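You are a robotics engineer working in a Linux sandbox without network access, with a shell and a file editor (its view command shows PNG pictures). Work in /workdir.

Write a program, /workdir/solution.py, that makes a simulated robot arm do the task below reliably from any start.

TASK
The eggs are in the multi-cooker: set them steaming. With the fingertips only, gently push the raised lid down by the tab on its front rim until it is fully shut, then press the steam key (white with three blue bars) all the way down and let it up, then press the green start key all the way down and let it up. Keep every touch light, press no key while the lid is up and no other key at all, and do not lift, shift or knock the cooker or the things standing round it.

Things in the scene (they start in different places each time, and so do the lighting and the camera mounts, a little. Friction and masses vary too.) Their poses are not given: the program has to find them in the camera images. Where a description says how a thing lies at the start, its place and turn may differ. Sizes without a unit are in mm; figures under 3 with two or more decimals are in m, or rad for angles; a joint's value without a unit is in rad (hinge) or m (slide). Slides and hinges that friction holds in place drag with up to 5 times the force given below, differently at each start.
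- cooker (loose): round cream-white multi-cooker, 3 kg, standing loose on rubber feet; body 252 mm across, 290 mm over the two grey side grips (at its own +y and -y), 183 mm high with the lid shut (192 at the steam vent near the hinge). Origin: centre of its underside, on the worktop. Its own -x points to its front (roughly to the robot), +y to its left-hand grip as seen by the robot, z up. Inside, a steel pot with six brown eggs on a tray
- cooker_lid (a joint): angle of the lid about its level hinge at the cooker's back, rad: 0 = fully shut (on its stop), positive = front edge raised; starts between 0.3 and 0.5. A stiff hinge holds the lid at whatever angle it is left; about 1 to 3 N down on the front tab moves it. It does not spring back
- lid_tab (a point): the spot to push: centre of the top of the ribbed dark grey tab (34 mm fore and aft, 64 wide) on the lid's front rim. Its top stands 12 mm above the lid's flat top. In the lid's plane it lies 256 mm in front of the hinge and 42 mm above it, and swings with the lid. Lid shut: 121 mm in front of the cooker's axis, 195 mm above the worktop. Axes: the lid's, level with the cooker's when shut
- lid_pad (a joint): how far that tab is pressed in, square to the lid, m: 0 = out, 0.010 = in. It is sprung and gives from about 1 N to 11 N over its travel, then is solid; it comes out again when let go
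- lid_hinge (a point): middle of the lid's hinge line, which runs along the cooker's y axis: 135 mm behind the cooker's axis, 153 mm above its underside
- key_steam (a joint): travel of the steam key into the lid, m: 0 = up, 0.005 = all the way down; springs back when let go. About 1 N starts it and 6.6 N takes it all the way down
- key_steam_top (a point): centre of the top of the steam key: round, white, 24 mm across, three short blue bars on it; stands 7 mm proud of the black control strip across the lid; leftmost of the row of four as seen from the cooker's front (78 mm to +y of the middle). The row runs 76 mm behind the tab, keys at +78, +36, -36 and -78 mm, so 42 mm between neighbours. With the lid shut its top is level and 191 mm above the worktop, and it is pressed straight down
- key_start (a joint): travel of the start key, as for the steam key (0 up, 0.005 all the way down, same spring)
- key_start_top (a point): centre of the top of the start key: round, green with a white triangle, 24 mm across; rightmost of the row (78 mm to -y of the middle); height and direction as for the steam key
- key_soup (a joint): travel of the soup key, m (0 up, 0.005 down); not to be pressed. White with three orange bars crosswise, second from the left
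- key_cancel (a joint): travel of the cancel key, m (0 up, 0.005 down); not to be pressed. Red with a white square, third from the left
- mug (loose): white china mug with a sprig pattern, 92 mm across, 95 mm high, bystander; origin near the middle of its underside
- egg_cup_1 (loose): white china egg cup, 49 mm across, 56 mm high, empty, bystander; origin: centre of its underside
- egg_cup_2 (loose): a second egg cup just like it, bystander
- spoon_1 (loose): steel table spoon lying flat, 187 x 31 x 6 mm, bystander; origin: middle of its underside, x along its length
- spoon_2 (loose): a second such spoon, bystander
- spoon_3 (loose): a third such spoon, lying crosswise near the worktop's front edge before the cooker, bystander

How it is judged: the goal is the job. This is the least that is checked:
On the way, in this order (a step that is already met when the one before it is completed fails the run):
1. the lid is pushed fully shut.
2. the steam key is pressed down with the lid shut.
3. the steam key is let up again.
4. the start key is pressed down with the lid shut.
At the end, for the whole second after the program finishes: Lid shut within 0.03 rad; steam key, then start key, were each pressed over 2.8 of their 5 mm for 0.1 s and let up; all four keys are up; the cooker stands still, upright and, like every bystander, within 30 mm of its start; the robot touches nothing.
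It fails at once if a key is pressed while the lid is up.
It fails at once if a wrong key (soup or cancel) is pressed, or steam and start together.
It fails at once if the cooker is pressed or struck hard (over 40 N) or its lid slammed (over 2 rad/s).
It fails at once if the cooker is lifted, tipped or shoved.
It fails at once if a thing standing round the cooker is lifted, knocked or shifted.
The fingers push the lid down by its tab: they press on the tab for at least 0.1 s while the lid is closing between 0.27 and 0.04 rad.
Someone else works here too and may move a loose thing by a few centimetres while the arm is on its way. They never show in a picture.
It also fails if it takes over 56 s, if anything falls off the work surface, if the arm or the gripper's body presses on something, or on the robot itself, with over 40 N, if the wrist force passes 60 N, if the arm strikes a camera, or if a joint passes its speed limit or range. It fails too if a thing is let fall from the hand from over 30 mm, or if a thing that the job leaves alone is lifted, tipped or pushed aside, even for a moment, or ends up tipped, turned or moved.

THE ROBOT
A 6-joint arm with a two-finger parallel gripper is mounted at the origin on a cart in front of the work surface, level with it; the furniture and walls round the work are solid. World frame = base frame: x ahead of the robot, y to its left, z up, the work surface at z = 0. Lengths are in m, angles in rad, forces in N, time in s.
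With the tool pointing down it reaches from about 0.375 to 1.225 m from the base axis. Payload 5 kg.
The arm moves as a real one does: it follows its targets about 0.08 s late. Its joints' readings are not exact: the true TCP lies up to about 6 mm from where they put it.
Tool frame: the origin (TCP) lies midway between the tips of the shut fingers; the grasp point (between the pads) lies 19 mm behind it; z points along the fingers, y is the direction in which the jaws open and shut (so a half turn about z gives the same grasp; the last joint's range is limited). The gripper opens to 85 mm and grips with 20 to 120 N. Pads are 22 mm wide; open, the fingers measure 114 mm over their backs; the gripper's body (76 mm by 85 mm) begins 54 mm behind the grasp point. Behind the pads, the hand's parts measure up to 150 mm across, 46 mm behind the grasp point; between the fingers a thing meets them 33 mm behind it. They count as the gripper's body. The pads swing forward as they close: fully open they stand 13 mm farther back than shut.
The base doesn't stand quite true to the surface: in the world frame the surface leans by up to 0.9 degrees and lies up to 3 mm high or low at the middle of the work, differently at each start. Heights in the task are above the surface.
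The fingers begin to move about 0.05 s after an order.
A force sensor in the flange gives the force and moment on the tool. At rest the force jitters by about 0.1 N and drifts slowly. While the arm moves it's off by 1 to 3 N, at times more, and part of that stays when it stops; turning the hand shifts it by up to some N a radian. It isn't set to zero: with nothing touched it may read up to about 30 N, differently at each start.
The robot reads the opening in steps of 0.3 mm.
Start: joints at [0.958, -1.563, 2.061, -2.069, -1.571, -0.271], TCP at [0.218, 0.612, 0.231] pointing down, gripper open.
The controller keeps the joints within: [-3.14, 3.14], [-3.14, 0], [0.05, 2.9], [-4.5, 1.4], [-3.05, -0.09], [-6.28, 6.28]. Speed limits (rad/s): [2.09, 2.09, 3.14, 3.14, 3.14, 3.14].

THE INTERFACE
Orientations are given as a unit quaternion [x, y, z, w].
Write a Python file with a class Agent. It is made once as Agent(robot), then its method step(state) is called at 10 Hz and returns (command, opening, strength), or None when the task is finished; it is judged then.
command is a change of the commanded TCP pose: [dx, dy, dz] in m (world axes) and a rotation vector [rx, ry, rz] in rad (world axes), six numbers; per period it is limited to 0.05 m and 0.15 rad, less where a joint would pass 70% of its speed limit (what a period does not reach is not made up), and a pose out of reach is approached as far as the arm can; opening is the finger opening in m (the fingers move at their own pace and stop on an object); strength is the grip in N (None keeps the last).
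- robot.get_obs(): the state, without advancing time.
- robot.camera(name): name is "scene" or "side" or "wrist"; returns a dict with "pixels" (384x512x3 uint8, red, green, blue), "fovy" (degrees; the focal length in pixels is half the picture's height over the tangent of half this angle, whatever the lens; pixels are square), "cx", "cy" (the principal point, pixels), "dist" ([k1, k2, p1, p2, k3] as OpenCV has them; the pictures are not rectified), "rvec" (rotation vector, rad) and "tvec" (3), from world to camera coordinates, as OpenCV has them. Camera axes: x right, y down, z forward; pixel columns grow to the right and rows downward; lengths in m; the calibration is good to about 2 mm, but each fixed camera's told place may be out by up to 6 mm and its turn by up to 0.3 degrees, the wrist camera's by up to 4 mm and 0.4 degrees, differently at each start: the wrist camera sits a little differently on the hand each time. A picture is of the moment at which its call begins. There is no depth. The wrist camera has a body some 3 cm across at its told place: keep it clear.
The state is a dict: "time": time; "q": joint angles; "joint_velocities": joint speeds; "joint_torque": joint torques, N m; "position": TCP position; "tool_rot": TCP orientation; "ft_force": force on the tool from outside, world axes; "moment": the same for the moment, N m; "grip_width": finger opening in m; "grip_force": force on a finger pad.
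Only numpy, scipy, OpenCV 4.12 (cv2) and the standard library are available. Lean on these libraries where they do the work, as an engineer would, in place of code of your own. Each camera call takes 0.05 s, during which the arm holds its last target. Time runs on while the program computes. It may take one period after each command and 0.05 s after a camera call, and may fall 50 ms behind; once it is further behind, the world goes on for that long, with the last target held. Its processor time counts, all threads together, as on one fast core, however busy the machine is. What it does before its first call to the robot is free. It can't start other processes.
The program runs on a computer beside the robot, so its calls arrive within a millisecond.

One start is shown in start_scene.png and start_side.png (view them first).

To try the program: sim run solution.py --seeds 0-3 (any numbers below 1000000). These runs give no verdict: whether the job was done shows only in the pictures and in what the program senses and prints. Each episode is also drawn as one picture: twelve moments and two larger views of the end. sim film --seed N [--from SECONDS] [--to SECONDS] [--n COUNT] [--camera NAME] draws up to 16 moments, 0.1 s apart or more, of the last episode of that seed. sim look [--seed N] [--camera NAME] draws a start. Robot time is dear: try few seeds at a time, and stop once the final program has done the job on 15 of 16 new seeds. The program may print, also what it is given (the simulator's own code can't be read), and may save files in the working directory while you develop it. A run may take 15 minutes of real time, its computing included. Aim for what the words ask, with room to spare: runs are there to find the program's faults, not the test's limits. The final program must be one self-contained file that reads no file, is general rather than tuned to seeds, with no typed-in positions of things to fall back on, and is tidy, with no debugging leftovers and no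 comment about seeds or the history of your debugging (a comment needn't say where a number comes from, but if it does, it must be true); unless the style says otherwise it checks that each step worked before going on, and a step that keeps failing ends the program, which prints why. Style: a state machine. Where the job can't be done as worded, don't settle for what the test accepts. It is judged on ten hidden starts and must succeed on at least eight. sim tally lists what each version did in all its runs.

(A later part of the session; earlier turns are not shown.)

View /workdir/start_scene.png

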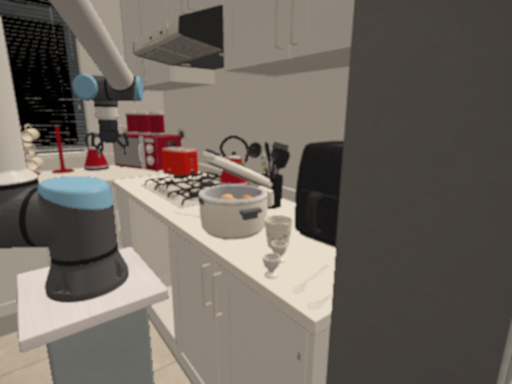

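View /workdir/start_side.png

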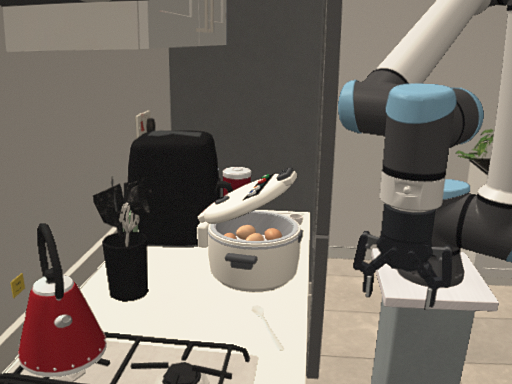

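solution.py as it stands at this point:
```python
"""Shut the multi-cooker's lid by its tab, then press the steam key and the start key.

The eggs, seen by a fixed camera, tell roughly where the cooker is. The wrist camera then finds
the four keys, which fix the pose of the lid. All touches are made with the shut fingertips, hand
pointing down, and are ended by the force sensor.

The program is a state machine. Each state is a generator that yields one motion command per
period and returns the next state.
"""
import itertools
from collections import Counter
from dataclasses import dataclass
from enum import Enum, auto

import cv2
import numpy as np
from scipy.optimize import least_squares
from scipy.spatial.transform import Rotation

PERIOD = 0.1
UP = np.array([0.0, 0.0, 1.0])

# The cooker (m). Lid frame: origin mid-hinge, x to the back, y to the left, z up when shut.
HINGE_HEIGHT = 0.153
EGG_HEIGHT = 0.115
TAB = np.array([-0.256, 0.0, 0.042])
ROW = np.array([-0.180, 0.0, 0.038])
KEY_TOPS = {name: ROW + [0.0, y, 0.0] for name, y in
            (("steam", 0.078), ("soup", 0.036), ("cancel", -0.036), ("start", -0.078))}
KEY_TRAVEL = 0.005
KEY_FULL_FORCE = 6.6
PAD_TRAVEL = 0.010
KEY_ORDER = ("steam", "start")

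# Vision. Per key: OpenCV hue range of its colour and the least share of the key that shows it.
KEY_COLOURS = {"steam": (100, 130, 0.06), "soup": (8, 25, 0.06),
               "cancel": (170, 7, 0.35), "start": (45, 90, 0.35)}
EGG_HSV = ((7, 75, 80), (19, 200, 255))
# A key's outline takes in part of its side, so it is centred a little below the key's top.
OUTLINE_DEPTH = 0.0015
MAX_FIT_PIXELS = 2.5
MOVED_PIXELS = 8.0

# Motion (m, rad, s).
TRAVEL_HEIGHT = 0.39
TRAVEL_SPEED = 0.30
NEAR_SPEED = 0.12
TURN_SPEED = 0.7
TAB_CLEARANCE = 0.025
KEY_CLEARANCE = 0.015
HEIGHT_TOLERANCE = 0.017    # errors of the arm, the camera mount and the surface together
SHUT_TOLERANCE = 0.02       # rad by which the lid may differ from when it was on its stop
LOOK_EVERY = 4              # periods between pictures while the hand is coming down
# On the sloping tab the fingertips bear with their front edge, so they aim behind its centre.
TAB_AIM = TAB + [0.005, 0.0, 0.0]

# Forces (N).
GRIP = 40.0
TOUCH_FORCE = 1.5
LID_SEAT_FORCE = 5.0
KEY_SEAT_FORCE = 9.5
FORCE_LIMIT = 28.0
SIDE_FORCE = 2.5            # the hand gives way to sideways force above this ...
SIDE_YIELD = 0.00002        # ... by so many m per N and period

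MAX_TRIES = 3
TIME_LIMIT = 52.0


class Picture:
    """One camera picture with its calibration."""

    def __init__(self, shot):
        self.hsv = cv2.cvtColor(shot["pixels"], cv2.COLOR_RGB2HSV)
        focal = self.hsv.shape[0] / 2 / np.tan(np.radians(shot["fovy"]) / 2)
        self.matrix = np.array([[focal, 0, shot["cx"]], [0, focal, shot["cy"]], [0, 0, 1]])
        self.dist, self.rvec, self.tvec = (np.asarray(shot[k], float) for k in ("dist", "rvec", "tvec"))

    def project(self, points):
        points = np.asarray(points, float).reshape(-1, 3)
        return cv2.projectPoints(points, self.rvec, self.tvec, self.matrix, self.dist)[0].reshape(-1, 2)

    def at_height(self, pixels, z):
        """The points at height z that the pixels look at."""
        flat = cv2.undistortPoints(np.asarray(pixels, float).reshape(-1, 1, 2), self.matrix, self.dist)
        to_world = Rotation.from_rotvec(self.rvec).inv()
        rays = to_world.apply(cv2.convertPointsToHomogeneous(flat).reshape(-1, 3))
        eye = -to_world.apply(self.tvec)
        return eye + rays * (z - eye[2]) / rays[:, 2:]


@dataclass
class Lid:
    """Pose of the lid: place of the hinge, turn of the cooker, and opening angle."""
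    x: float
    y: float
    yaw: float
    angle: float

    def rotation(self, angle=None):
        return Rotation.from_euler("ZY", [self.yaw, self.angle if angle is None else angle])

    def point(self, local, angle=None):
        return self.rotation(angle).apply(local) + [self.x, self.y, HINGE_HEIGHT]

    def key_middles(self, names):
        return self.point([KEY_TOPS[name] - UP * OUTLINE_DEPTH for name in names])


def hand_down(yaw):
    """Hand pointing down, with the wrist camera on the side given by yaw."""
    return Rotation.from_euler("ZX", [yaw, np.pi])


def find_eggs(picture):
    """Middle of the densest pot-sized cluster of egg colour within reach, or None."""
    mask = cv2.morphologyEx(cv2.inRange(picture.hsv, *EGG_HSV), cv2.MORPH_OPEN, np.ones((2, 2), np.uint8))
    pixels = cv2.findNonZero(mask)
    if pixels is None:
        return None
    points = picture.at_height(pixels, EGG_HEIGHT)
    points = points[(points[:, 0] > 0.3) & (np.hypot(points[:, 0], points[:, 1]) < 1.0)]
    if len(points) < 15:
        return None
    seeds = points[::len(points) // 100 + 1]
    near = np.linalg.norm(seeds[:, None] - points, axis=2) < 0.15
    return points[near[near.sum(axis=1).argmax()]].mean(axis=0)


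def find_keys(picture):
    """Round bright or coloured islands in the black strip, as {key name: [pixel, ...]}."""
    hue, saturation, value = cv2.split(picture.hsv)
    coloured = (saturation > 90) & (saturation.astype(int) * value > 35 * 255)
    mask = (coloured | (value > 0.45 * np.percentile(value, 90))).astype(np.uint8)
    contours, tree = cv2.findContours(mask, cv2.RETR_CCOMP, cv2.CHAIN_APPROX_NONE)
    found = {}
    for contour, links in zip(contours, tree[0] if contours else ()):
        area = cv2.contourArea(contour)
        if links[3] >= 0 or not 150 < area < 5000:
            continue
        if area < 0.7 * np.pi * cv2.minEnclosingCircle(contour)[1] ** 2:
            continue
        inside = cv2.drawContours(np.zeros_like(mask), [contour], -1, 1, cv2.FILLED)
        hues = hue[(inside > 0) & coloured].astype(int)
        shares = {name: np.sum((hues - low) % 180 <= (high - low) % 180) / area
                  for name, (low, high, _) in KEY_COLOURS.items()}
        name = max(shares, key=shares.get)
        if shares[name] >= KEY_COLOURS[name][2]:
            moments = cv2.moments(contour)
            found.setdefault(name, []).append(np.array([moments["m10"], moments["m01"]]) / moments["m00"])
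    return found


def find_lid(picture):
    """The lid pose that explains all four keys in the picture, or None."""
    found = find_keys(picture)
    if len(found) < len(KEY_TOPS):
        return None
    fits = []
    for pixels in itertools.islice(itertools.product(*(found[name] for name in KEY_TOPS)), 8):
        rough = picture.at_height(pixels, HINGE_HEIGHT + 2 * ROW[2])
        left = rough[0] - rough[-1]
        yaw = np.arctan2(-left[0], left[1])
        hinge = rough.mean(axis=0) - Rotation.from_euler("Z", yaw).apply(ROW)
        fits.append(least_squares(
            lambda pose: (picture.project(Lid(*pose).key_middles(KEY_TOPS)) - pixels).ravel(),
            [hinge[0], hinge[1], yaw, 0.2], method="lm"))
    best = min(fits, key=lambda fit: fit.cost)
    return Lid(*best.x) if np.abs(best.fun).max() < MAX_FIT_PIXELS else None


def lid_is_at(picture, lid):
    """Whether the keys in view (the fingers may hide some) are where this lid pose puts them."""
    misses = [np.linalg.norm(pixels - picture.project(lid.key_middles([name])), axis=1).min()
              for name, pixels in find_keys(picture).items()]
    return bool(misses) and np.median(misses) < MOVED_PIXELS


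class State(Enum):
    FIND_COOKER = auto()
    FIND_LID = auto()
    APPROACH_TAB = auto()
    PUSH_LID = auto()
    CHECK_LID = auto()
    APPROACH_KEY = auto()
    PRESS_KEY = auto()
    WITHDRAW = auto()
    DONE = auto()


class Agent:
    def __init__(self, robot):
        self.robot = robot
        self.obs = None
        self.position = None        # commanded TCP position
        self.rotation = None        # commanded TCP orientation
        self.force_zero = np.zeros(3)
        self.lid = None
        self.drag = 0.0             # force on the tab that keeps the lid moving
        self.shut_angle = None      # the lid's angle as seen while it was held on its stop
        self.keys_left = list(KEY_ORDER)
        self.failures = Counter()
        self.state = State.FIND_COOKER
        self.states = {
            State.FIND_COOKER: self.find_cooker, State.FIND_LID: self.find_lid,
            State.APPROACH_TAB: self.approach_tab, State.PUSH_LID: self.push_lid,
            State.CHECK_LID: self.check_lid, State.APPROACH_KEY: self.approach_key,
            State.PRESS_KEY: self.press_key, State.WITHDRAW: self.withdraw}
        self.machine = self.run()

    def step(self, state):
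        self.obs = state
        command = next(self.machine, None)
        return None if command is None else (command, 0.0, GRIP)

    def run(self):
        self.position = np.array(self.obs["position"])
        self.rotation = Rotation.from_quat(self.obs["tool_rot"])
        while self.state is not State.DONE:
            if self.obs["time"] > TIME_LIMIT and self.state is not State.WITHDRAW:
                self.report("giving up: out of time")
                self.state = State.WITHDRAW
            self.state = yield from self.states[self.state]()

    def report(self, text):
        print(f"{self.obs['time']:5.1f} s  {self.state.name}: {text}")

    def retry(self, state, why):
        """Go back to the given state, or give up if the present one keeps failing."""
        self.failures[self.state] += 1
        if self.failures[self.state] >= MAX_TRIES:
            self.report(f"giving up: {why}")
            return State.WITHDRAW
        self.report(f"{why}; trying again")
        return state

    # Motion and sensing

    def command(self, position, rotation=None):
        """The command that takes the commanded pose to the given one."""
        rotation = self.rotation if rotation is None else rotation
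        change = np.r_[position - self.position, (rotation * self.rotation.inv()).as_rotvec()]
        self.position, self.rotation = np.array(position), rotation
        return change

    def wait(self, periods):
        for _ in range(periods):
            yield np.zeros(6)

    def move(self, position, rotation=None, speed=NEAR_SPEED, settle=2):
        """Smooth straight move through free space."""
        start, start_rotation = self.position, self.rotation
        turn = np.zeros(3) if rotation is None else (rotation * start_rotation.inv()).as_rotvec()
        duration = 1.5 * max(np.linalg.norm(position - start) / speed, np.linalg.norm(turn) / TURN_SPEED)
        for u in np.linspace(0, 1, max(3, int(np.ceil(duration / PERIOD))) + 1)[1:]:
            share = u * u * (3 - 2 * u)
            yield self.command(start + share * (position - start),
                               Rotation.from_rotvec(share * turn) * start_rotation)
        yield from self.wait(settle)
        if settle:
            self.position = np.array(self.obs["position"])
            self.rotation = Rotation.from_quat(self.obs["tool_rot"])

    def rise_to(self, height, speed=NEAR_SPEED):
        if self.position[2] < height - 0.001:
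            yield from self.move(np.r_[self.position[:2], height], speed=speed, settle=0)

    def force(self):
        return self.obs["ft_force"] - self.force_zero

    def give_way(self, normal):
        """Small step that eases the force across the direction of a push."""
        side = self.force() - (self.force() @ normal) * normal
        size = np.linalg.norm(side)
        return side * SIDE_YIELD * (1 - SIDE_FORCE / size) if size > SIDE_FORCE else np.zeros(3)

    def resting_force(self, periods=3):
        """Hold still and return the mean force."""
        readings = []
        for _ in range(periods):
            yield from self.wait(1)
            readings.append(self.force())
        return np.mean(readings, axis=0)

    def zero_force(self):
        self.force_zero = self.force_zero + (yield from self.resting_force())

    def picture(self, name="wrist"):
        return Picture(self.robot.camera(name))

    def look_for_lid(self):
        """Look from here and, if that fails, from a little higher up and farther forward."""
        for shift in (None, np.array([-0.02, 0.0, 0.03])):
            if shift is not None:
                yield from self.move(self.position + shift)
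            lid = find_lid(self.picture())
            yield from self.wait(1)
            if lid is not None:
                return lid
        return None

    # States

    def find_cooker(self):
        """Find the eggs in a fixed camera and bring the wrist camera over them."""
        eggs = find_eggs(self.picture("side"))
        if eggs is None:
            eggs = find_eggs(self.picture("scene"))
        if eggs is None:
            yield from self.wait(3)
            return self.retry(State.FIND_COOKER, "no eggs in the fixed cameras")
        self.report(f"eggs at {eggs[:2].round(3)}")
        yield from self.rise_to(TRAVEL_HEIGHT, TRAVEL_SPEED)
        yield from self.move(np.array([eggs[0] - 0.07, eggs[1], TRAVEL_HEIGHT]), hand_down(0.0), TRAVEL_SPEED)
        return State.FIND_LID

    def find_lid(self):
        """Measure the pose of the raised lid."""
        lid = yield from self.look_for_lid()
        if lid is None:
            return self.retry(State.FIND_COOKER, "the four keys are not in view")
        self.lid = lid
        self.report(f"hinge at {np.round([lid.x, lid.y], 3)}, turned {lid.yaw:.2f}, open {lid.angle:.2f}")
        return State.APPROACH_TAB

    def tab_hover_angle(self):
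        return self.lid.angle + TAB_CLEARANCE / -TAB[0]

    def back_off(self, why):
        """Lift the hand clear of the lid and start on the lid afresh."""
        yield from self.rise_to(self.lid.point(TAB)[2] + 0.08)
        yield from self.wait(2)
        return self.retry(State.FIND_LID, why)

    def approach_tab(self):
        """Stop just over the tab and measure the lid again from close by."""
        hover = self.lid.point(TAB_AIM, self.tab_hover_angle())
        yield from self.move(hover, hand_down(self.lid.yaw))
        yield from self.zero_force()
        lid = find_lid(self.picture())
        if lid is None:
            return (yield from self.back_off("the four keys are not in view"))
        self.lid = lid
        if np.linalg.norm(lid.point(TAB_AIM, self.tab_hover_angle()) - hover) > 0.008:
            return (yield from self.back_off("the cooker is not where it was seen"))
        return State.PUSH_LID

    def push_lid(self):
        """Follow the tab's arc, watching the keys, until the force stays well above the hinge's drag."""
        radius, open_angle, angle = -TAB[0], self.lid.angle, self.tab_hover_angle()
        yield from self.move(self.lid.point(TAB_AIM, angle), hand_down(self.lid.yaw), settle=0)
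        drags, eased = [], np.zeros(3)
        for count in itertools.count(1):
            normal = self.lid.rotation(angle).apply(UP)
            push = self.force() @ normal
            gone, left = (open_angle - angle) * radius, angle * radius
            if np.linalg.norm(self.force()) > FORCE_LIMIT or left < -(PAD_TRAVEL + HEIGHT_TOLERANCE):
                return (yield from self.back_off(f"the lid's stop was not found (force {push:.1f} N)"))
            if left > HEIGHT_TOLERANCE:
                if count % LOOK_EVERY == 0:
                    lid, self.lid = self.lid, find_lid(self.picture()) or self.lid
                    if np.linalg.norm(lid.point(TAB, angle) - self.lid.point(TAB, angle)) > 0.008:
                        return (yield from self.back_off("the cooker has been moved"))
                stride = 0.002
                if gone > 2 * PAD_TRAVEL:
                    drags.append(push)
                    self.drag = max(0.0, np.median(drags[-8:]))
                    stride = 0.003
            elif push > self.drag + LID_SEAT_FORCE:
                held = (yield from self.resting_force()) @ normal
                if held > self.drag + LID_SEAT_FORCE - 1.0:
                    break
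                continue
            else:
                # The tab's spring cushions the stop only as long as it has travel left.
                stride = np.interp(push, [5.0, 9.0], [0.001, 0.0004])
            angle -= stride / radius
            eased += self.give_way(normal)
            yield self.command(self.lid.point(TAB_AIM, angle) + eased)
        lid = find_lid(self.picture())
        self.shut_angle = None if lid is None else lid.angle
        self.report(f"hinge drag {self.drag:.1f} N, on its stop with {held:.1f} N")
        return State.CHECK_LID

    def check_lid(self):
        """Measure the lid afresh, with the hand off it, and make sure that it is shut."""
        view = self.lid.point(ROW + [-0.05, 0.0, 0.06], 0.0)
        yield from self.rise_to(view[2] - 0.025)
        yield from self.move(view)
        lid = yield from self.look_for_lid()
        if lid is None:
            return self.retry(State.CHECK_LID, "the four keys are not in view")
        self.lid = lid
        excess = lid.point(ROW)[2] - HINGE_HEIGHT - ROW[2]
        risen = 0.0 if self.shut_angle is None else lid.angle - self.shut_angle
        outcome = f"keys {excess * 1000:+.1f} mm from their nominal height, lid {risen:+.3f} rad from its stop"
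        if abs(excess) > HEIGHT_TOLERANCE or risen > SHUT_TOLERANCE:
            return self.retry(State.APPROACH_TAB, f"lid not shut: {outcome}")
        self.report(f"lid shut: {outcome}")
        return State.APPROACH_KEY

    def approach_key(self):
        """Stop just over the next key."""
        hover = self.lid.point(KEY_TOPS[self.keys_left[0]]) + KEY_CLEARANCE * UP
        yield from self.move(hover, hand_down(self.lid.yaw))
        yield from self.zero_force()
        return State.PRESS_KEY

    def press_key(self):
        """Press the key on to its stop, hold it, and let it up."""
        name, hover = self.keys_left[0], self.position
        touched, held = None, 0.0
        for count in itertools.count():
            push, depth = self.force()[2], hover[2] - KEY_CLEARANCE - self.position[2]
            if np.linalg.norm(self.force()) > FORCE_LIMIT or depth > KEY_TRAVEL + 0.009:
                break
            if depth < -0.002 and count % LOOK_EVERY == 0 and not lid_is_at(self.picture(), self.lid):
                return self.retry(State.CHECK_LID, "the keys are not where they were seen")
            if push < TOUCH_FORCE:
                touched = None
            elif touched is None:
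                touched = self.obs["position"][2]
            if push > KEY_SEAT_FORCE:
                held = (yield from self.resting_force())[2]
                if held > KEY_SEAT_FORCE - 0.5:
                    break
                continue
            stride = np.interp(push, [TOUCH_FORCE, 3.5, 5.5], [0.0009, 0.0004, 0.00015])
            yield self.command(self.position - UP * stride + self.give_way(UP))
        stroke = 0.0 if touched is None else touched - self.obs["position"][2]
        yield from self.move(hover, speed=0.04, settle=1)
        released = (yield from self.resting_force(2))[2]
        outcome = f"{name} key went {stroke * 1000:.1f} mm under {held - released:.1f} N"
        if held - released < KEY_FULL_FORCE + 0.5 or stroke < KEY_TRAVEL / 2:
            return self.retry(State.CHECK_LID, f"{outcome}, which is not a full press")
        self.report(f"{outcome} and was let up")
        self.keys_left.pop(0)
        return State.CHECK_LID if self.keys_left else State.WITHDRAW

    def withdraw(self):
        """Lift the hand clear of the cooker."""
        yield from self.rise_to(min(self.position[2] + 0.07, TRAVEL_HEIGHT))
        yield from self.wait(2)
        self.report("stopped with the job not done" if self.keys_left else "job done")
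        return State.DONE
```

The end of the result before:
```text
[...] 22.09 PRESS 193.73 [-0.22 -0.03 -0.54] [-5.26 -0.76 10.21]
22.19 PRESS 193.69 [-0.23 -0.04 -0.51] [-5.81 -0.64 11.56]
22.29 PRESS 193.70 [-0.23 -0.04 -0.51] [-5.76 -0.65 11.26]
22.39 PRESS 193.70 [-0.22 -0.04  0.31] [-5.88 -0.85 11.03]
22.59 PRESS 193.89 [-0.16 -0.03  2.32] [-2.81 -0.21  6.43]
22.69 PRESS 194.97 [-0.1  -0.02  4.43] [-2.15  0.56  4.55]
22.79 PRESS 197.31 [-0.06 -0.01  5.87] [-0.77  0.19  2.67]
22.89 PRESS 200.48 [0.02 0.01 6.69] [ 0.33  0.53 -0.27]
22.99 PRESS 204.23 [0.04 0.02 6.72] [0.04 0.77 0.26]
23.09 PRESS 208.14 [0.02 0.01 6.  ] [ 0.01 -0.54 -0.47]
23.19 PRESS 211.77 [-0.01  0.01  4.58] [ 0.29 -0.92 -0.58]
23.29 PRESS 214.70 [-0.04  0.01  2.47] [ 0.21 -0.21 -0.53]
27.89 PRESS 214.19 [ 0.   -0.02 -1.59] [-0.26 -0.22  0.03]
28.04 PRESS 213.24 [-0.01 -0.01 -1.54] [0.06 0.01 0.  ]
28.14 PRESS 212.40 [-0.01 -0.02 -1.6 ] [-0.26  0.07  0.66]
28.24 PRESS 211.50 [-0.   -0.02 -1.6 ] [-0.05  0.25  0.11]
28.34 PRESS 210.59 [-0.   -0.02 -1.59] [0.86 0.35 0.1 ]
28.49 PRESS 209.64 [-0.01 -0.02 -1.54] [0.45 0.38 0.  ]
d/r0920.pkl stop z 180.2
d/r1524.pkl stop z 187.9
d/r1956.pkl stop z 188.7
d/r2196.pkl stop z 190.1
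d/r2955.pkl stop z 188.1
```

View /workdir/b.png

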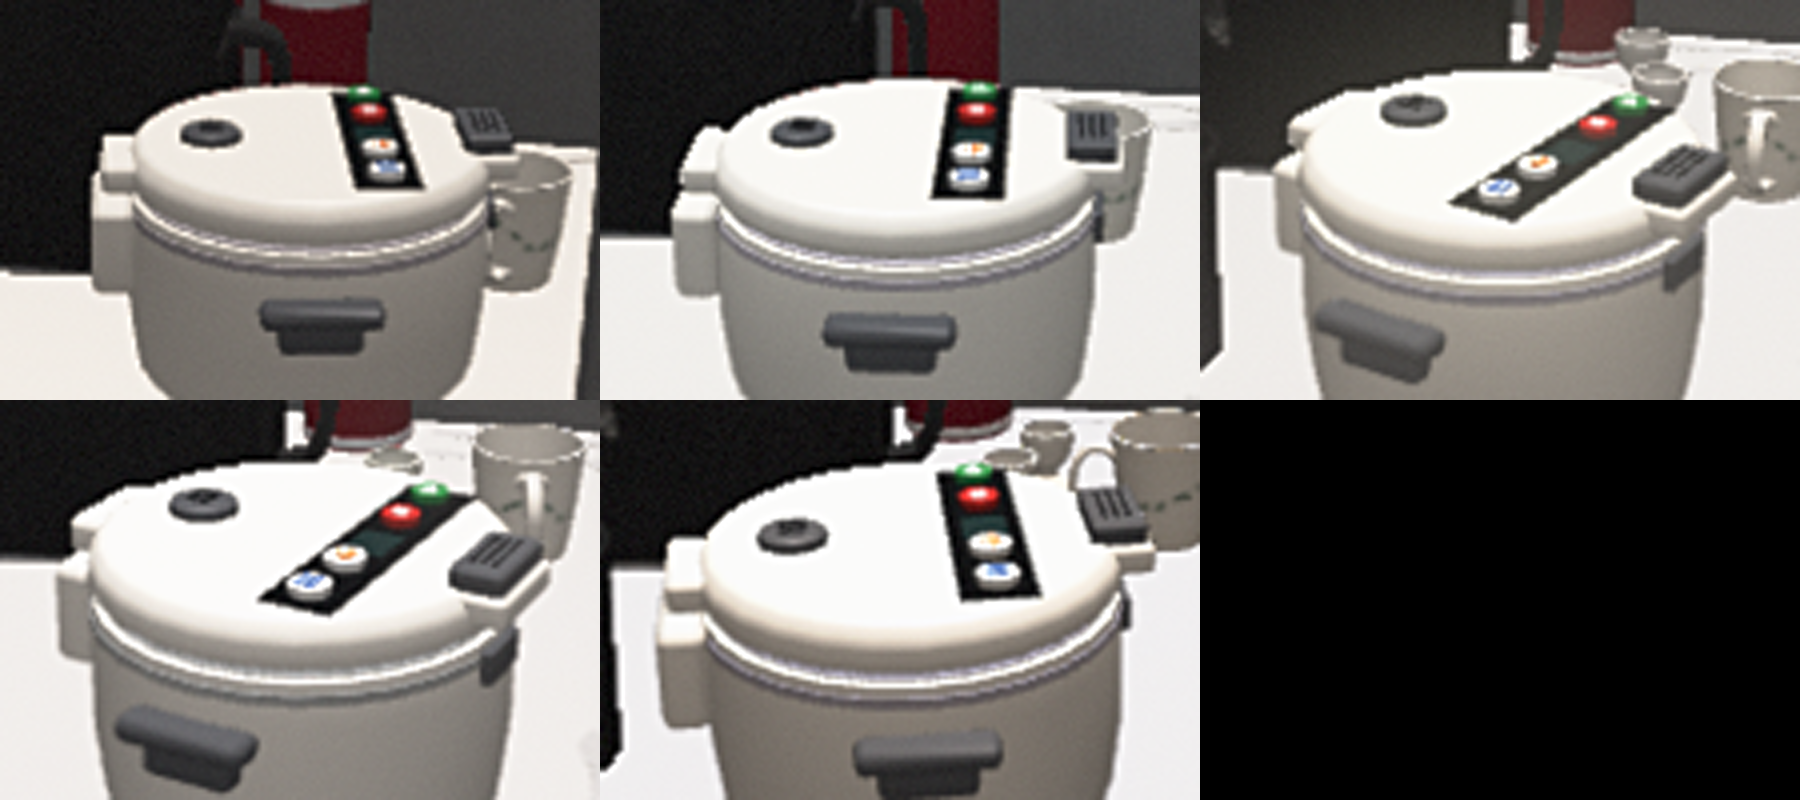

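```bash
cd /workdir; python3 - <<'E'
s=open('solution.py').read()
s=s.replace('HEIGHT_TOLERANCE = 0.017 ','HEIGHT_TOLERANCE = 0.020 ')
s=s.replace('a little higher up and farther forward','a little higher up and nearer the hinge').replace('np.array([-0.02, 0.0, 0.03])','np.array([0.02, 0.0, 0.03])')
open('solution.py','w').write(s)
E
cat > jumptail.py <<'E'

Base=Agent
class Agent(Base):
    """Cooker appears displaced until the tab is approached, and again in the first look before each key."""
    seen=()
    def picture(s,name='wrist'):
        c=dict(s.robot.camera(name));d=np.zeros(3)
        if s.state in(State.FIND_COOKER,State.FIND_LID) and not s.failures[State.APPROACH_TAB]: d=np.array([-.025,.03,0])
        if s.state is State.CHECK_LID and len(s.keys_left) not in s.seen:
            s.seen+=(len(s.keys_left),); d=np.array([0,-.042,0]) if len(s.keys_left)==2 else np.array([.02,.02,0])
        c['tvec']=c['tvec']-Rotation.from_rotvec(c['rvec']).apply(d)
        return Picture(c)
E
cat solution.py jumptail.py > jump.py; sim run jump.py --seeds 8-9
```

```text
seed 8: ran (44.75 s)
  peaks (forces smoothed over 0.04 s; joint_speed as a share of its limit): {'wrist_N': 12.84, 'joint_speed': 0.26}
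  printed:
      0.0 s  FIND_COOKER: eggs at [0.522 0.2  ]
      3.9 s  FIND_LID: hinge at [0.652 0.254], turned 0.24, open 0.51
      6.3 s  APPROACH_TAB: the cooker is not where it was seen; trying again
      6.5 s  FIND_LID: hinge at [0.677 0.224], turned 0.24, open 0.51
     16.9 s  PUSH_LID: hinge drag 0.8 N, on its stop with 7.0 N
     18.3 s  CHECK_LID: lid shut: keys +6.3 mm from their nominal height, lid +0.003 rad from its stop
     19.7 s  PRESS_KEY: the keys are not where they were seen; trying again
     21.7 s  CHECK_LID: lid shut: keys +6.5 mm from their nominal height, lid +0.004 rad from its stop
     29.5 s  PRESS_KEY: steam key went 4.3 mm under 11.7 N and was let up
     31.4 s  CHECK_LID: lid shut: keys +6.2 mm from their nominal height, lid +0.003 rad from its stop
     33.4 s  PRESS_KEY: the keys are not where they were seen; trying again
     35.4 s  CHECK_LID: lid shut: keys +6.1 mm from their nominal height, lid +0.002 rad from its stop
     42.4 s  PRESS_KEY: start key went 4.0 mm under 11.6 N and was let up
     43.5 s  WITHDRAW: job done
seed 9: ran (44.7 s)
  peaks (forces smoothed over 0.04 s; joint_speed as a share of its limit): {'wrist_N': 13.69, 'joint_speed': 0.23}
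  printed:
      0.0 s  FIND_COOKER: eggs at [0.531 0.239]
      3.9 s  FIND_LID: hinge at [0.664 0.268], turned 0.33, open 0.46
      6.5 s  APPROACH_TAB: the cooker is not where it was seen; trying again
      6.7 s  FIND_LID: hinge at [0.69  0.239], turned 0.33, open 0.45
     16.6 s  PUSH_LID: hinge drag 1.8 N, on its stop with 7.6 N
     18.1 s  CHECK_LID: lid shut: keys +5.5 mm from their nominal height, lid +0.001 rad from its stop
     19.4 s  PRESS_KEY: the keys are not where they were seen; trying again
     21.4 s  CHECK_LID: lid shut: keys +5.4 mm from their nominal height, lid +0.001 rad from its stop
     29.2 s  PRESS_KEY: steam key went 4.8 mm under 12.1 N and was let up
     31.2 s  CHECK_LID: lid shut: keys +5.5 mm from their nominal height, lid +0.001 rad from its stop
     33.1 s  PRESS_KEY: the keys are not where they were seen; trying again
     35.1 s  CHECK_LID: lid shut: keys +5.1 mm from their nominal height, lid -0.001 rad from its stop
     42.3 s  PRESS_KEY: start key went 4.2 mm under 12.5 N and was let up
     43.4 s  WITHDRAW: job done
seed 8 drawn, picture: /workdir/pics/film_20_8.png
seed 9 drawn, picture: /workdir/pics/film_20_9.png
2 run
```

```bash
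cd /workdir; python3 -m pyflakes solution.py 2>/dev/null; sim run solution.py --seeds 100-107 | grep -v drawn
```

```text
seed 100: ran (34.65 s)
  peaks (forces smoothed over 0.04 s; joint_speed as a share of its limit): {'wrist_N': 13.4, 'joint_speed': 0.3}
  printed:
      0.0 s  FIND_COOKER: eggs at [0.538 0.126]
      4.0 s  FIND_LID: hinge at [0.668 0.128], turned -0.05, open 0.53
     14.5 s  PUSH_LID: hinge drag 1.5 N, on its stop with 7.0 N
     15.9 s  CHECK_LID: lid shut: keys +6.0 mm from their nominal height, lid +0.002 rad from its stop
     23.2 s  PRESS_KEY: steam key went 4.8 mm under 11.5 N and was let up
     25.1 s  CHECK_LID: lid shut: keys +5.9 mm from their nominal height, lid +0.002 rad from its stop
     32.2 s  PRESS_KEY: start key went 4.0 mm under 11.9 N and was let up
     33.4 s  WITHDRAW: job done
seed 101: ran (34.2 s)
  peaks (forces smoothed over 0.04 s; joint_speed as a share of its limit): {'wrist_N': 12.25, 'joint_speed': 0.28}
  printed:
      0.0 s  FIND_COOKER: eggs at [0.536 0.16 ]
      3.9 s  FIND_LID: hinge at [0.668 0.204], turned 0.25, open 0.38
     13.8 s  PUSH_LID: hinge drag 1.7 N, on its stop with 8.0 N
     15.3 s  CHECK_LID: lid shut: keys +3.5 mm from their nominal height, lid +0.002 rad from its stop
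     22.6 s  PRESS_KEY: steam key went 4.5 mm under 11.3 N and was let up
     24.6 s  CHECK_LID: lid shut: keys +3.5 mm from their nominal height, lid +0.002 rad from its stop
     31.8 s  PRESS_KEY: start key went 4.0 mm under 11.3 N and was let up
     32.9 s  WITHDRAW: job done
seed 102: ran (33.1 s)
  peaks (forces smoothed over 0.04 s; joint_speed as a share of its limit): {'wrist_N': 13.39, 'joint_speed': 0.3}
  printed:
      0.0 s  FIND_COOKER: eggs at [0.581 0.056]
      4.4 s  FIND_LID: hinge at [0.717 0.084], turned -0.01, open 0.45
     14.2 s  PUSH_LID: hinge drag 1.7 N, on its stop with 7.2 N
     15.7 s  CHECK_LID: lid shut: keys +0.9 mm from their nominal height, lid +0.002 rad from its stop
     22.2 s  PRESS_KEY: steam key went 4.7 mm under 12.6 N and was let up
     24.2 s  CHECK_LID: lid shut: keys +1.0 mm from their nominal height, lid +0.002 rad from its stop
     30.7 s  PRESS_KEY: start key went 4.3 mm under 11.3 N and was let up
     31.8 s  WITHDRAW: job done
seed 103: ran (34.75 s)
  peaks (forces smoothed over 0.04 s; joint_speed as a share of its limit): {'wrist_N': 14.0, 'joint_speed': 0.29}
  printed:
      0.0 s  FIND_COOKER: eggs at [0.545 0.152]
      3.9 s  FIND_LID: hinge at [0.679 0.171], turned 0.15, open 0.49
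     14.5 s  PUSH_LID: hinge drag 1.7 N, on its stop with 7.5 N
     15.9 s  CHECK_LID: lid shut: keys +3.4 mm from their nominal height, lid +0.002 rad from its stop
     23.1 s  PRESS_KEY: steam key went 4.2 mm under 12.6 N and was let up
     25.1 s  CHECK_LID: lid shut: keys +3.4 mm from their nominal height, lid +0.002 rad from its stop
     32.4 s  PRESS_KEY: start key went 4.4 mm under 12.6 N and was let up
     33.5 s  WITHDRAW: job done
seed 104: ran (34.25 s)
  peaks (forces smoothed over 0.04 s; joint_speed as a share of its limit): {'wrist_N': 13.34, 'joint_speed': 0.3}
  printed:
      0.0 s  FIND_COOKER: eggs at [0.578 0.094]
      4.2 s  FIND_LID: hinge at [0.71  0.088], turned -0.21, open 0.42
     13.7 s  PUSH_LID: hinge drag 0.9 N, on its stop with 6.9 N
     15.1 s  CHECK_LID: lid shut: keys +7.2 mm from their nominal height, lid +0.001 rad from its stop
     22.3 s  PRESS_KEY: steam key went 4.3 mm under 10.8 N and was let up
     24.2 s  CHECK_LID: lid shut: keys +7.3 mm from their nominal height, lid +0.002 rad from its stop
     31.9 s  PRESS_KEY: start key went 4.7 mm under 12.7 N and was let up
     33.0 s  WITHDRAW: job done
seed 105: ran (33.45 s)
  peaks (forces smoothed over 0.04 s; joint_speed as a share of its limit): {'wrist_N': 13.9, 'joint_speed': 0.23}
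  printed:
      0.0 s  FIND_COOKER: eggs at [0.565 0.237]
      3.9 s  FIND_LID: hinge at [0.701 0.268], turned 0.11, open 0.44
     13.4 s  PUSH_LID: hinge drag 2.0 N, on its stop with 7.9 N
     14.8 s  CHECK_LID: lid shut: keys +8.9 mm from their nominal height, lid +0.002 rad from its stop
     21.9 s  PRESS_KEY: steam key went 4.5 mm under 10.8 N and was let up
     23.9 s  CHECK_LID: lid shut: keys +8.9 mm from their nominal height, lid +0.002 rad from its stop
     31.1 s  PRESS_KEY: start key went 4.7 mm under 12.6 N and was let up
     32.1 s  WITHDRAW: job done
seed 106: ran (35.6 s)
  peaks (forces smoothed over 0.04 s; joint_speed as a share of its limit): {'wrist_N': 13.36, 'joint_speed': 0.29}
  printed:
      0.0 s  FIND_COOKER: eggs at [0.593 0.093]
      4.3 s  FIND_LID: hinge at [0.701 0.18 ], turned 0.53, open 0.55
     15.4 s  PUSH_LID: hinge drag 1.9 N, on its stop with 8.3 N
     16.9 s  CHECK_LID: lid shut: keys +7.8 mm from their nominal height, lid +0.003 rad from its stop
     23.9 s  PRESS_KEY: steam key went 4.9 mm under 11.6 N and was let up
     25.9 s  CHECK_LID: lid shut: keys +7.8 mm from their nominal height, lid +0.002 rad from its stop
     33.2 s  PRESS_KEY: start key went 4.2 mm under 11.6 N and was let up
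     34.3 s  WITHDRAW: job done
seed 107: ran (32.75 s)
  peaks (forces smoothed over 0.04 s; joint_speed as a share of its limit): {'wrist_N': 13.53, 'joint_speed': 0.21}
  printed:
      0.0 s  FIND_COOKER: eggs at [0.534 0.273]
      3.9 s  FIND_LID: hinge at [0.671 0.308], turned 0.25, open 0.42
     13.6 s  PUSH_LID: hinge drag 1.5 N, on its stop with 7.5 N
     15.0 s  CHECK_LID: lid shut: keys +2.8 mm from their nominal height, lid +0.002 rad from its stop
     21.9 s  PRESS_KEY: steam key went 4.6 mm under 12.4 N and was let up
     23.9 s  CHECK_LID: lid shut: keys +2.8 mm from their nominal height, lid +0.001 rad from its stop
     30.4 s  PRESS_KEY: start key went 4.2 mm under 11.5 N and was let up
     31.4 s  WITHDRAW: job done
8 run
```

```bash
cd /workdir; sim run solution.py --seeds 108-115 | grep -v drawn; sim tally; python3 - <<'E'
import cv2,glob,numpy as np
fs=[sorted(glob.glob('pics/film_*_%d.png'%s))[-1] for s in range(100,116)]
ims=[cv2.resize(cv2.imread(f)[675:],None,fx=.55,fy=.55,interpolation=cv2.INTER_AREA) for f in fs]
ims+=[0*ims[0]]*2
cv2.imwrite('a.png',np.vstack([np.hstack(ims[i:i+3]) for i in range(0,18,3)]))
E
```

View /workdir/a.png

```text
seed 108: ran (32.85 s)
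  peaks (forces smoothed over 0.04 s; joint_speed as a share of its limit): {'wrist_N': 13.81, 'joint_speed': 0.3}
  printed:
      0.0 s  FIND_COOKER: eggs at [0.558 0.092]
      4.2 s  FIND_LID: hinge at [0.683 0.116], turned 0.09, open 0.40
     13.4 s  PUSH_LID: hinge drag 1.7 N, on its stop with 7.5 N
     14.8 s  CHECK_LID: lid shut: keys +6.8 mm from their nominal height, lid +0.002 rad from its stop
     21.5 s  PRESS_KEY: steam key went 4.6 mm under 12.6 N and was let up
     23.4 s  CHECK_LID: lid shut: keys +6.8 mm from their nominal height, lid +0.002 rad from its stop
     30.4 s  PRESS_KEY: start key went 4.6 mm under 12.0 N and was let up
     31.6 s  WITHDRAW: job done
seed 109: ran (34.1 s)
  peaks (forces smoothed over 0.04 s; joint_speed as a share of its limit): {'wrist_N': 13.57, 'joint_speed': 0.26}
  printed:
      0.0 s  FIND_COOKER: eggs at [0.554 0.2  ]
      3.9 s  FIND_LID: hinge at [0.691 0.219], turned 0.16, open 0.46
     13.9 s  PUSH_LID: hinge drag 1.9 N, on its stop with 7.8 N
     15.3 s  CHECK_LID: lid shut: keys +5.9 mm from their nominal height, lid +0.003 rad from its stop
     22.6 s  PRESS_KEY: steam key went 4.9 mm under 12.7 N and was let up
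     24.6 s  CHECK_LID: lid shut: keys +5.8 mm from their nominal height, lid +0.002 rad from its stop
     31.7 s  PRESS_KEY: start key went 4.6 mm under 12.9 N and was let up
     32.8 s  WITHDRAW: job done
seed 110: ran (34.35 s)
  peaks (forces smoothed over 0.04 s; joint_speed as a share of its limit): {'wrist_N': 13.47, 'joint_speed': 0.31}
  printed:
      0.0 s  FIND_COOKER: eggs at [0.552 0.066]
      4.3 s  FIND_LID: hinge at [0.677 0.11 ], turned -0.02, open 0.41
     14.0 s  PUSH_LID: hinge drag 2.2 N, on its stop with 7.6 N
     15.4 s  CHECK_LID: lid shut: keys +7.4 mm from their nominal height, lid +0.001 rad from its stop
     22.5 s  PRESS_KEY: steam key went 4.2 mm under 12.5 N and was let up
     24.4 s  CHECK_LID: lid shut: keys +7.6 mm from their nominal height, lid +0.001 rad from its stop
     31.9 s  PRESS_KEY: start key went 4.2 mm under 12.8 N and was let up
     33.0 s  WITHDRAW: job done
seed 111: ran (34.45 s)
  peaks (forces smoothed over 0.04 s; joint_speed as a share of its limit): {'wrist_N': 12.72, 'joint_speed': 0.31}
  printed:
      0.0 s  FIND_COOKER: eggs at [0.538 0.096]
      4.1 s  FIND_LID: hinge at [0.665 0.134], turned 0.11, open 0.50
     14.2 s  PUSH_LID: hinge drag 1.7 N, on its stop with 7.7 N
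     15.6 s  CHECK_LID: lid shut: keys +7.1 mm from their nominal height, lid +0.003 rad from its stop
     22.9 s  PRESS_KEY: steam key went 4.6 mm under 11.7 N and was let up
     24.9 s  CHECK_LID: lid shut: keys +7.1 mm from their nominal height, lid +0.003 rad from its stop
     32.0 s  PRESS_KEY: start key went 4.7 mm under 11.2 N and was let up
     33.1 s  WITHDRAW: job done
seed 112: ran (33.91 s, 0.06 s of it while the program computed)
  peaks (forces smoothed over 0.04 s; joint_speed as a share of its limit): {'wrist_N': 13.75, 'joint_speed': 0.22}
  printed:
      0.0 s  FIND_COOKER: eggs at [0.522 0.257]
      4.0 s  FIND_LID: hinge at [0.659 0.248], turned -0.18, open 0.33
     13.6 s  PUSH_LID: hinge drag 1.9 N, on its stop with 7.5 N
     15.1 s  CHECK_LID: lid shut: keys +0.8 mm from their nominal height, lid +0.002 rad from its stop
     22.3 s  PRESS_KEY: steam key went 4.4 mm under 12.4 N and was let up
     24.2 s  CHECK_LID: lid shut: keys +0.9 mm from their nominal height, lid +0.003 rad from its stop
     31.5 s  PRESS_KEY: start key went 4.3 mm under 12.5 N and was let up
     32.6 s  WITHDRAW: job done
seed 113: ran (33.9 s)
  peaks (forces smoothed over 0.04 s; joint_speed as a share of its limit): {'wrist_N': 12.18, 'joint_speed': 0.29}
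  printed:
      0.0 s  FIND_COOKER: eggs at [0.557 0.137]
      4.0 s  FIND_LID: hinge at [0.684 0.18 ], turned 0.18, open 0.45
     13.7 s  PUSH_LID: hinge drag 2.1 N, on its stop with 8.3 N
     15.1 s  CHECK_LID: lid shut: keys +9.1 mm from their nominal height, lid +0.002 rad from its stop
     22.6 s  PRESS_KEY: steam key went 4.6 mm under 11.4 N and was let up
     24.5 s  CHECK_LID: lid shut: keys +9.1 mm from their nominal height, lid +0.002 rad from its stop
     31.5 s  PRESS_KEY: start key went 3.7 mm under 10.8 N and was let up
     32.6 s  WITHDRAW: job done
seed 114: ran (33.35 s)
  peaks (forces smoothed over 0.04 s; joint_speed as a share of its limit): {'wrist_N': 12.68, 'joint_speed': 0.3}
  printed:
      0.0 s  FIND_COOKER: eggs at [0.559 0.088]
      4.2 s  FIND_LID: hinge at [0.685 0.164], turned 0.44, open 0.43
     14.2 s  PUSH_LID: hinge drag 1.5 N, on its stop with 7.1 N
     15.6 s  CHECK_LID: lid shut: keys +0.9 mm from their nominal height, lid +0.003 rad from its stop
     22.4 s  PRESS_KEY: steam key went 4.9 mm under 11.3 N and was let up
     24.4 s  CHECK_LID: lid shut: keys +0.8 mm from their nominal height, lid +0.002 rad from its stop
     30.9 s  PRESS_KEY: start key went 3.8 mm under 11.9 N and was let up
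     32.0 s  WITHDRAW: job done
seed 115: ran (31.6 s)
  peaks (forces smoothed over 0.04 s; joint_speed as a share of its limit): {'wrist_N': 13.53, 'joint_speed': 0.28}
  printed:
      0.0 s  FIND_COOKER: eggs at [0.603 0.113]
      4.2 s  FIND_LID: hinge at [0.742 0.12 ], turned -0.04, open 0.30
     13.2 s  PUSH_LID: hinge drag 1.6 N, on its stop with 7.9 N
     14.6 s  CHECK_LID: lid shut: keys -0.0 mm from their nominal height, lid +0.003 rad from its stop
     20.9 s  PRESS_KEY: steam key went 3.9 mm under 12.0 N and was let up
     22.8 s  CHECK_LID: lid shut: keys -0.1 mm from their nominal height, lid +0.003 rad from its stop
     29.2 s  PRESS_KEY: start key went 4.3 mm under 12.0 N and was let up
     30.3 s  WITHDRAW: job done
8 run
version 1, probe.py: 6 runs, on seeds 0-5; peak wrist force 0 N, highest fall 0 mm, largest shift of a thing to be left alone 0 mm
version 2, probe2.py: 4 runs, on seeds 0-3; peak wrist force 1 N, highest fall 0 mm, largest shift of a thing to be left alone 0 mm
version 3, dev.py: 3 runs, on seeds 0-2; peak wrist force 19 N, highest fall 0 mm, largest shift of a thing to be left alone 0 mm
version 4, dev.py: 5 runs, on seeds 3-7; peak wrist force 13 N, highest fall 0 mm, largest shift of a thing to be left alone 0 mm
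version 5, jump.py: 2 runs, on seeds 8-9; peak wrist force 14 N, highest fall 0 mm, largest shift of a thing to be left alone 0 mm
version 6, solution.py as it stands: 16 runs, on seeds 100-115; peak wrist force 14 N, highest fall 0 mm, largest shift of a thing to be left alone 0 mm
```

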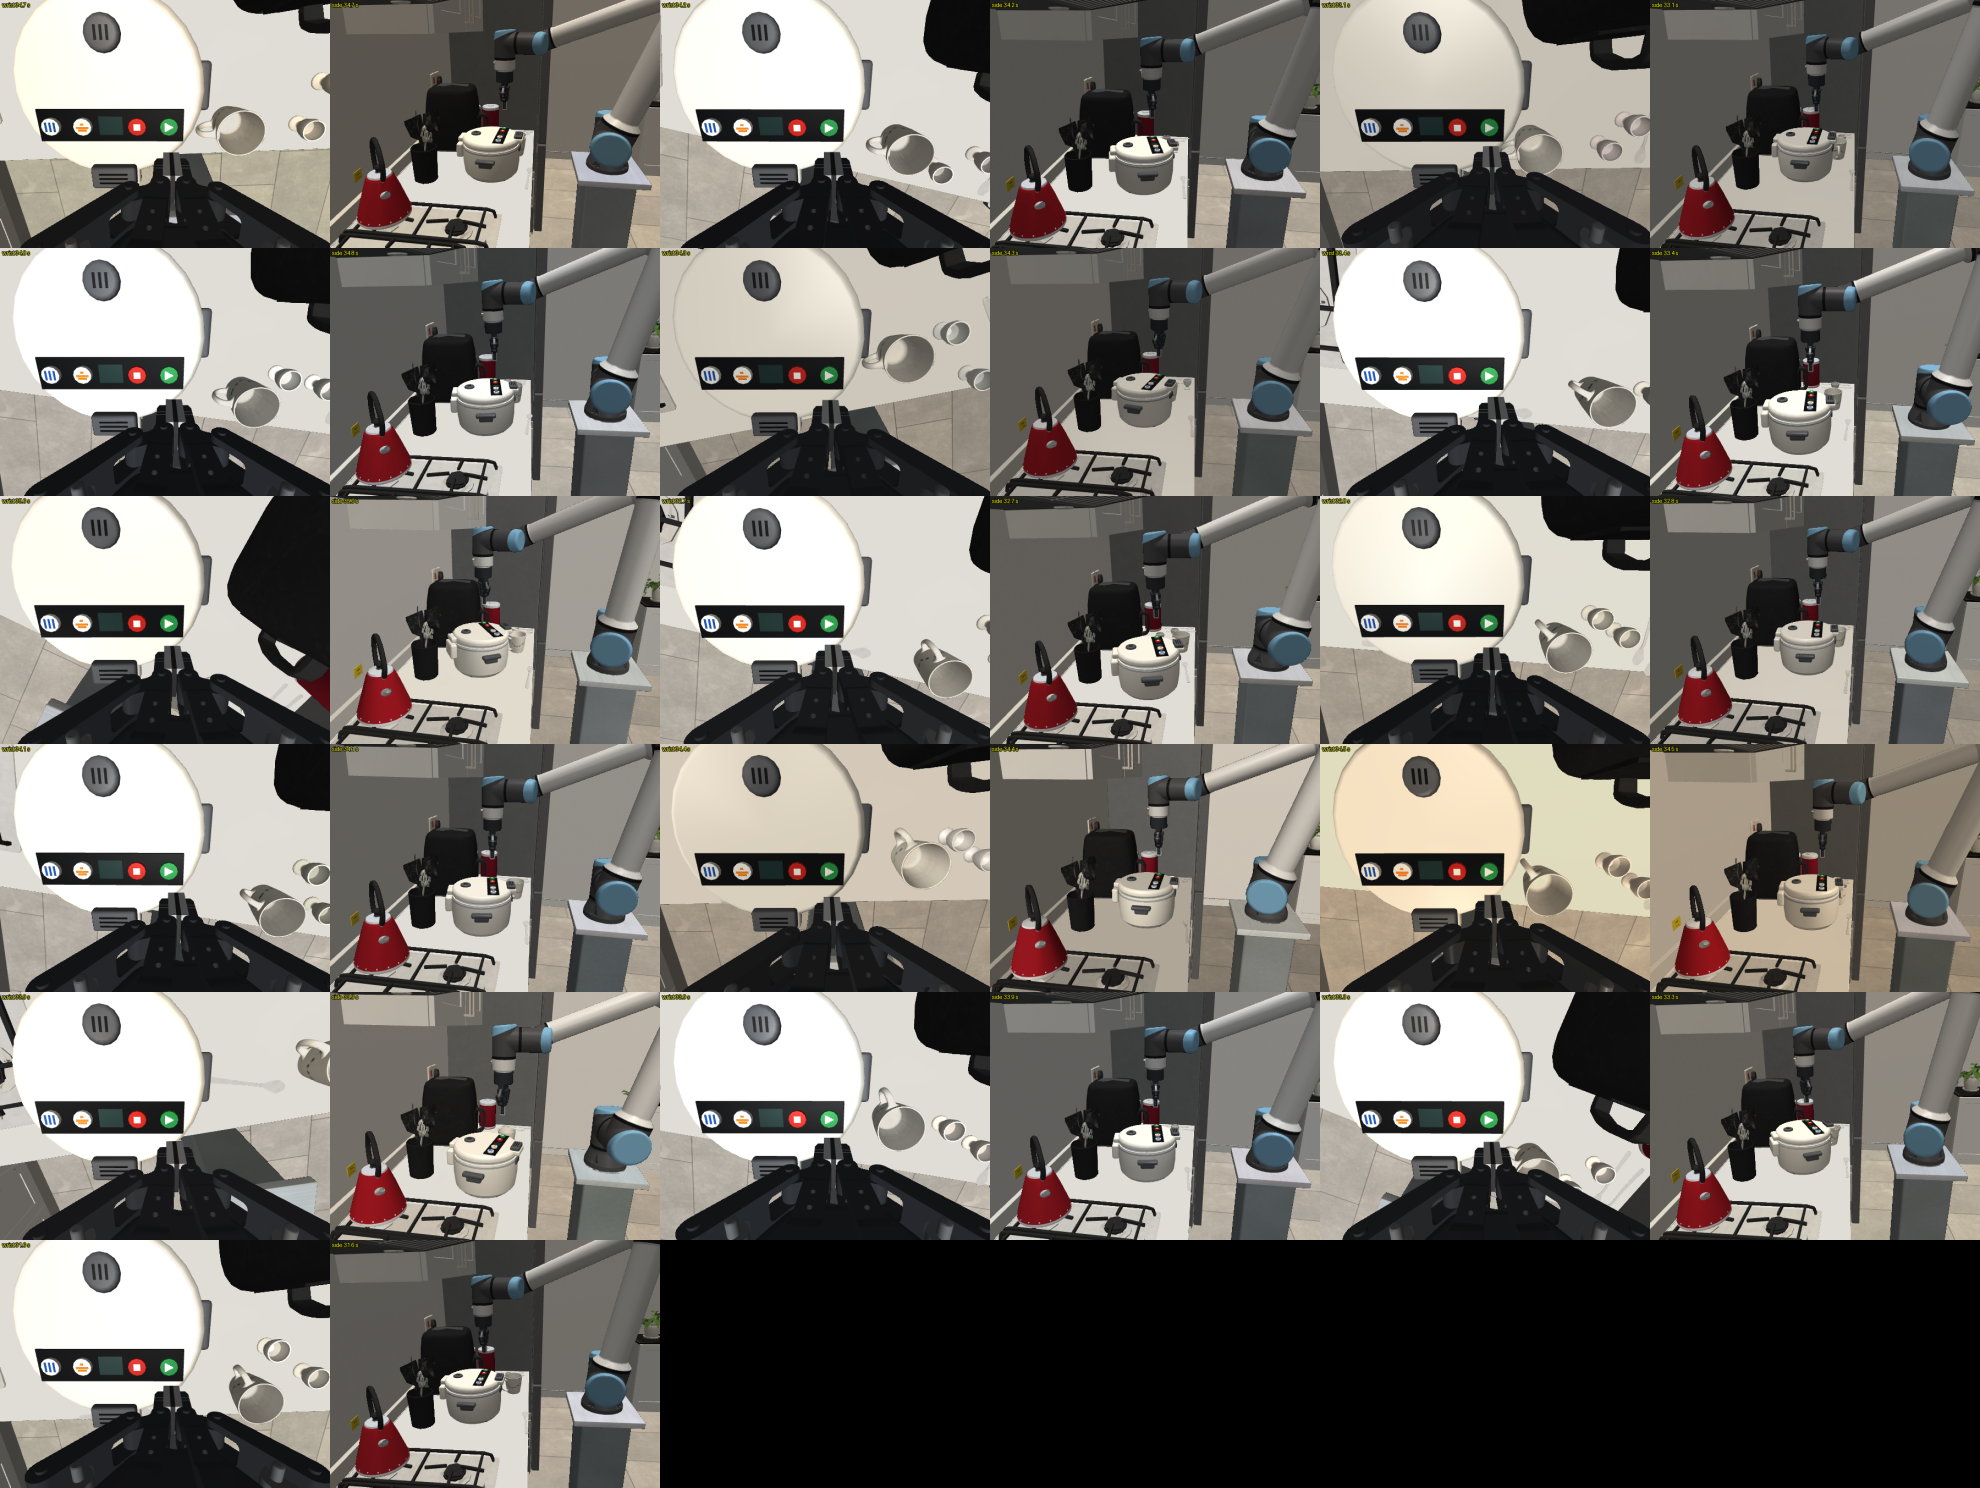

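```bash
cd /workdir; rm -rf d __pycache__ a.png b.png w.png v.py sh.py sh2.py sd.py pl.py probe.py probe2.py dev.py devtail.py jump.py jumptail.py; ls; grep -n -i -E "seed|pickle|open\(|debug" solution.py; sim tally | tail -1
```

```text
pics
solution.py
start_scene.png
start_side.png
125:    seeds = points[::len(points) // 100 + 1]
126:    near = np.linalg.norm(seeds[:, None] - points, axis=2) < 0.15
version 6, solution.py as it stands: 16 runs, on seeds 100-115; peak wrist force 14 N, highest fall 0 mm, largest shift of a thing to be left alone 0 mm
```

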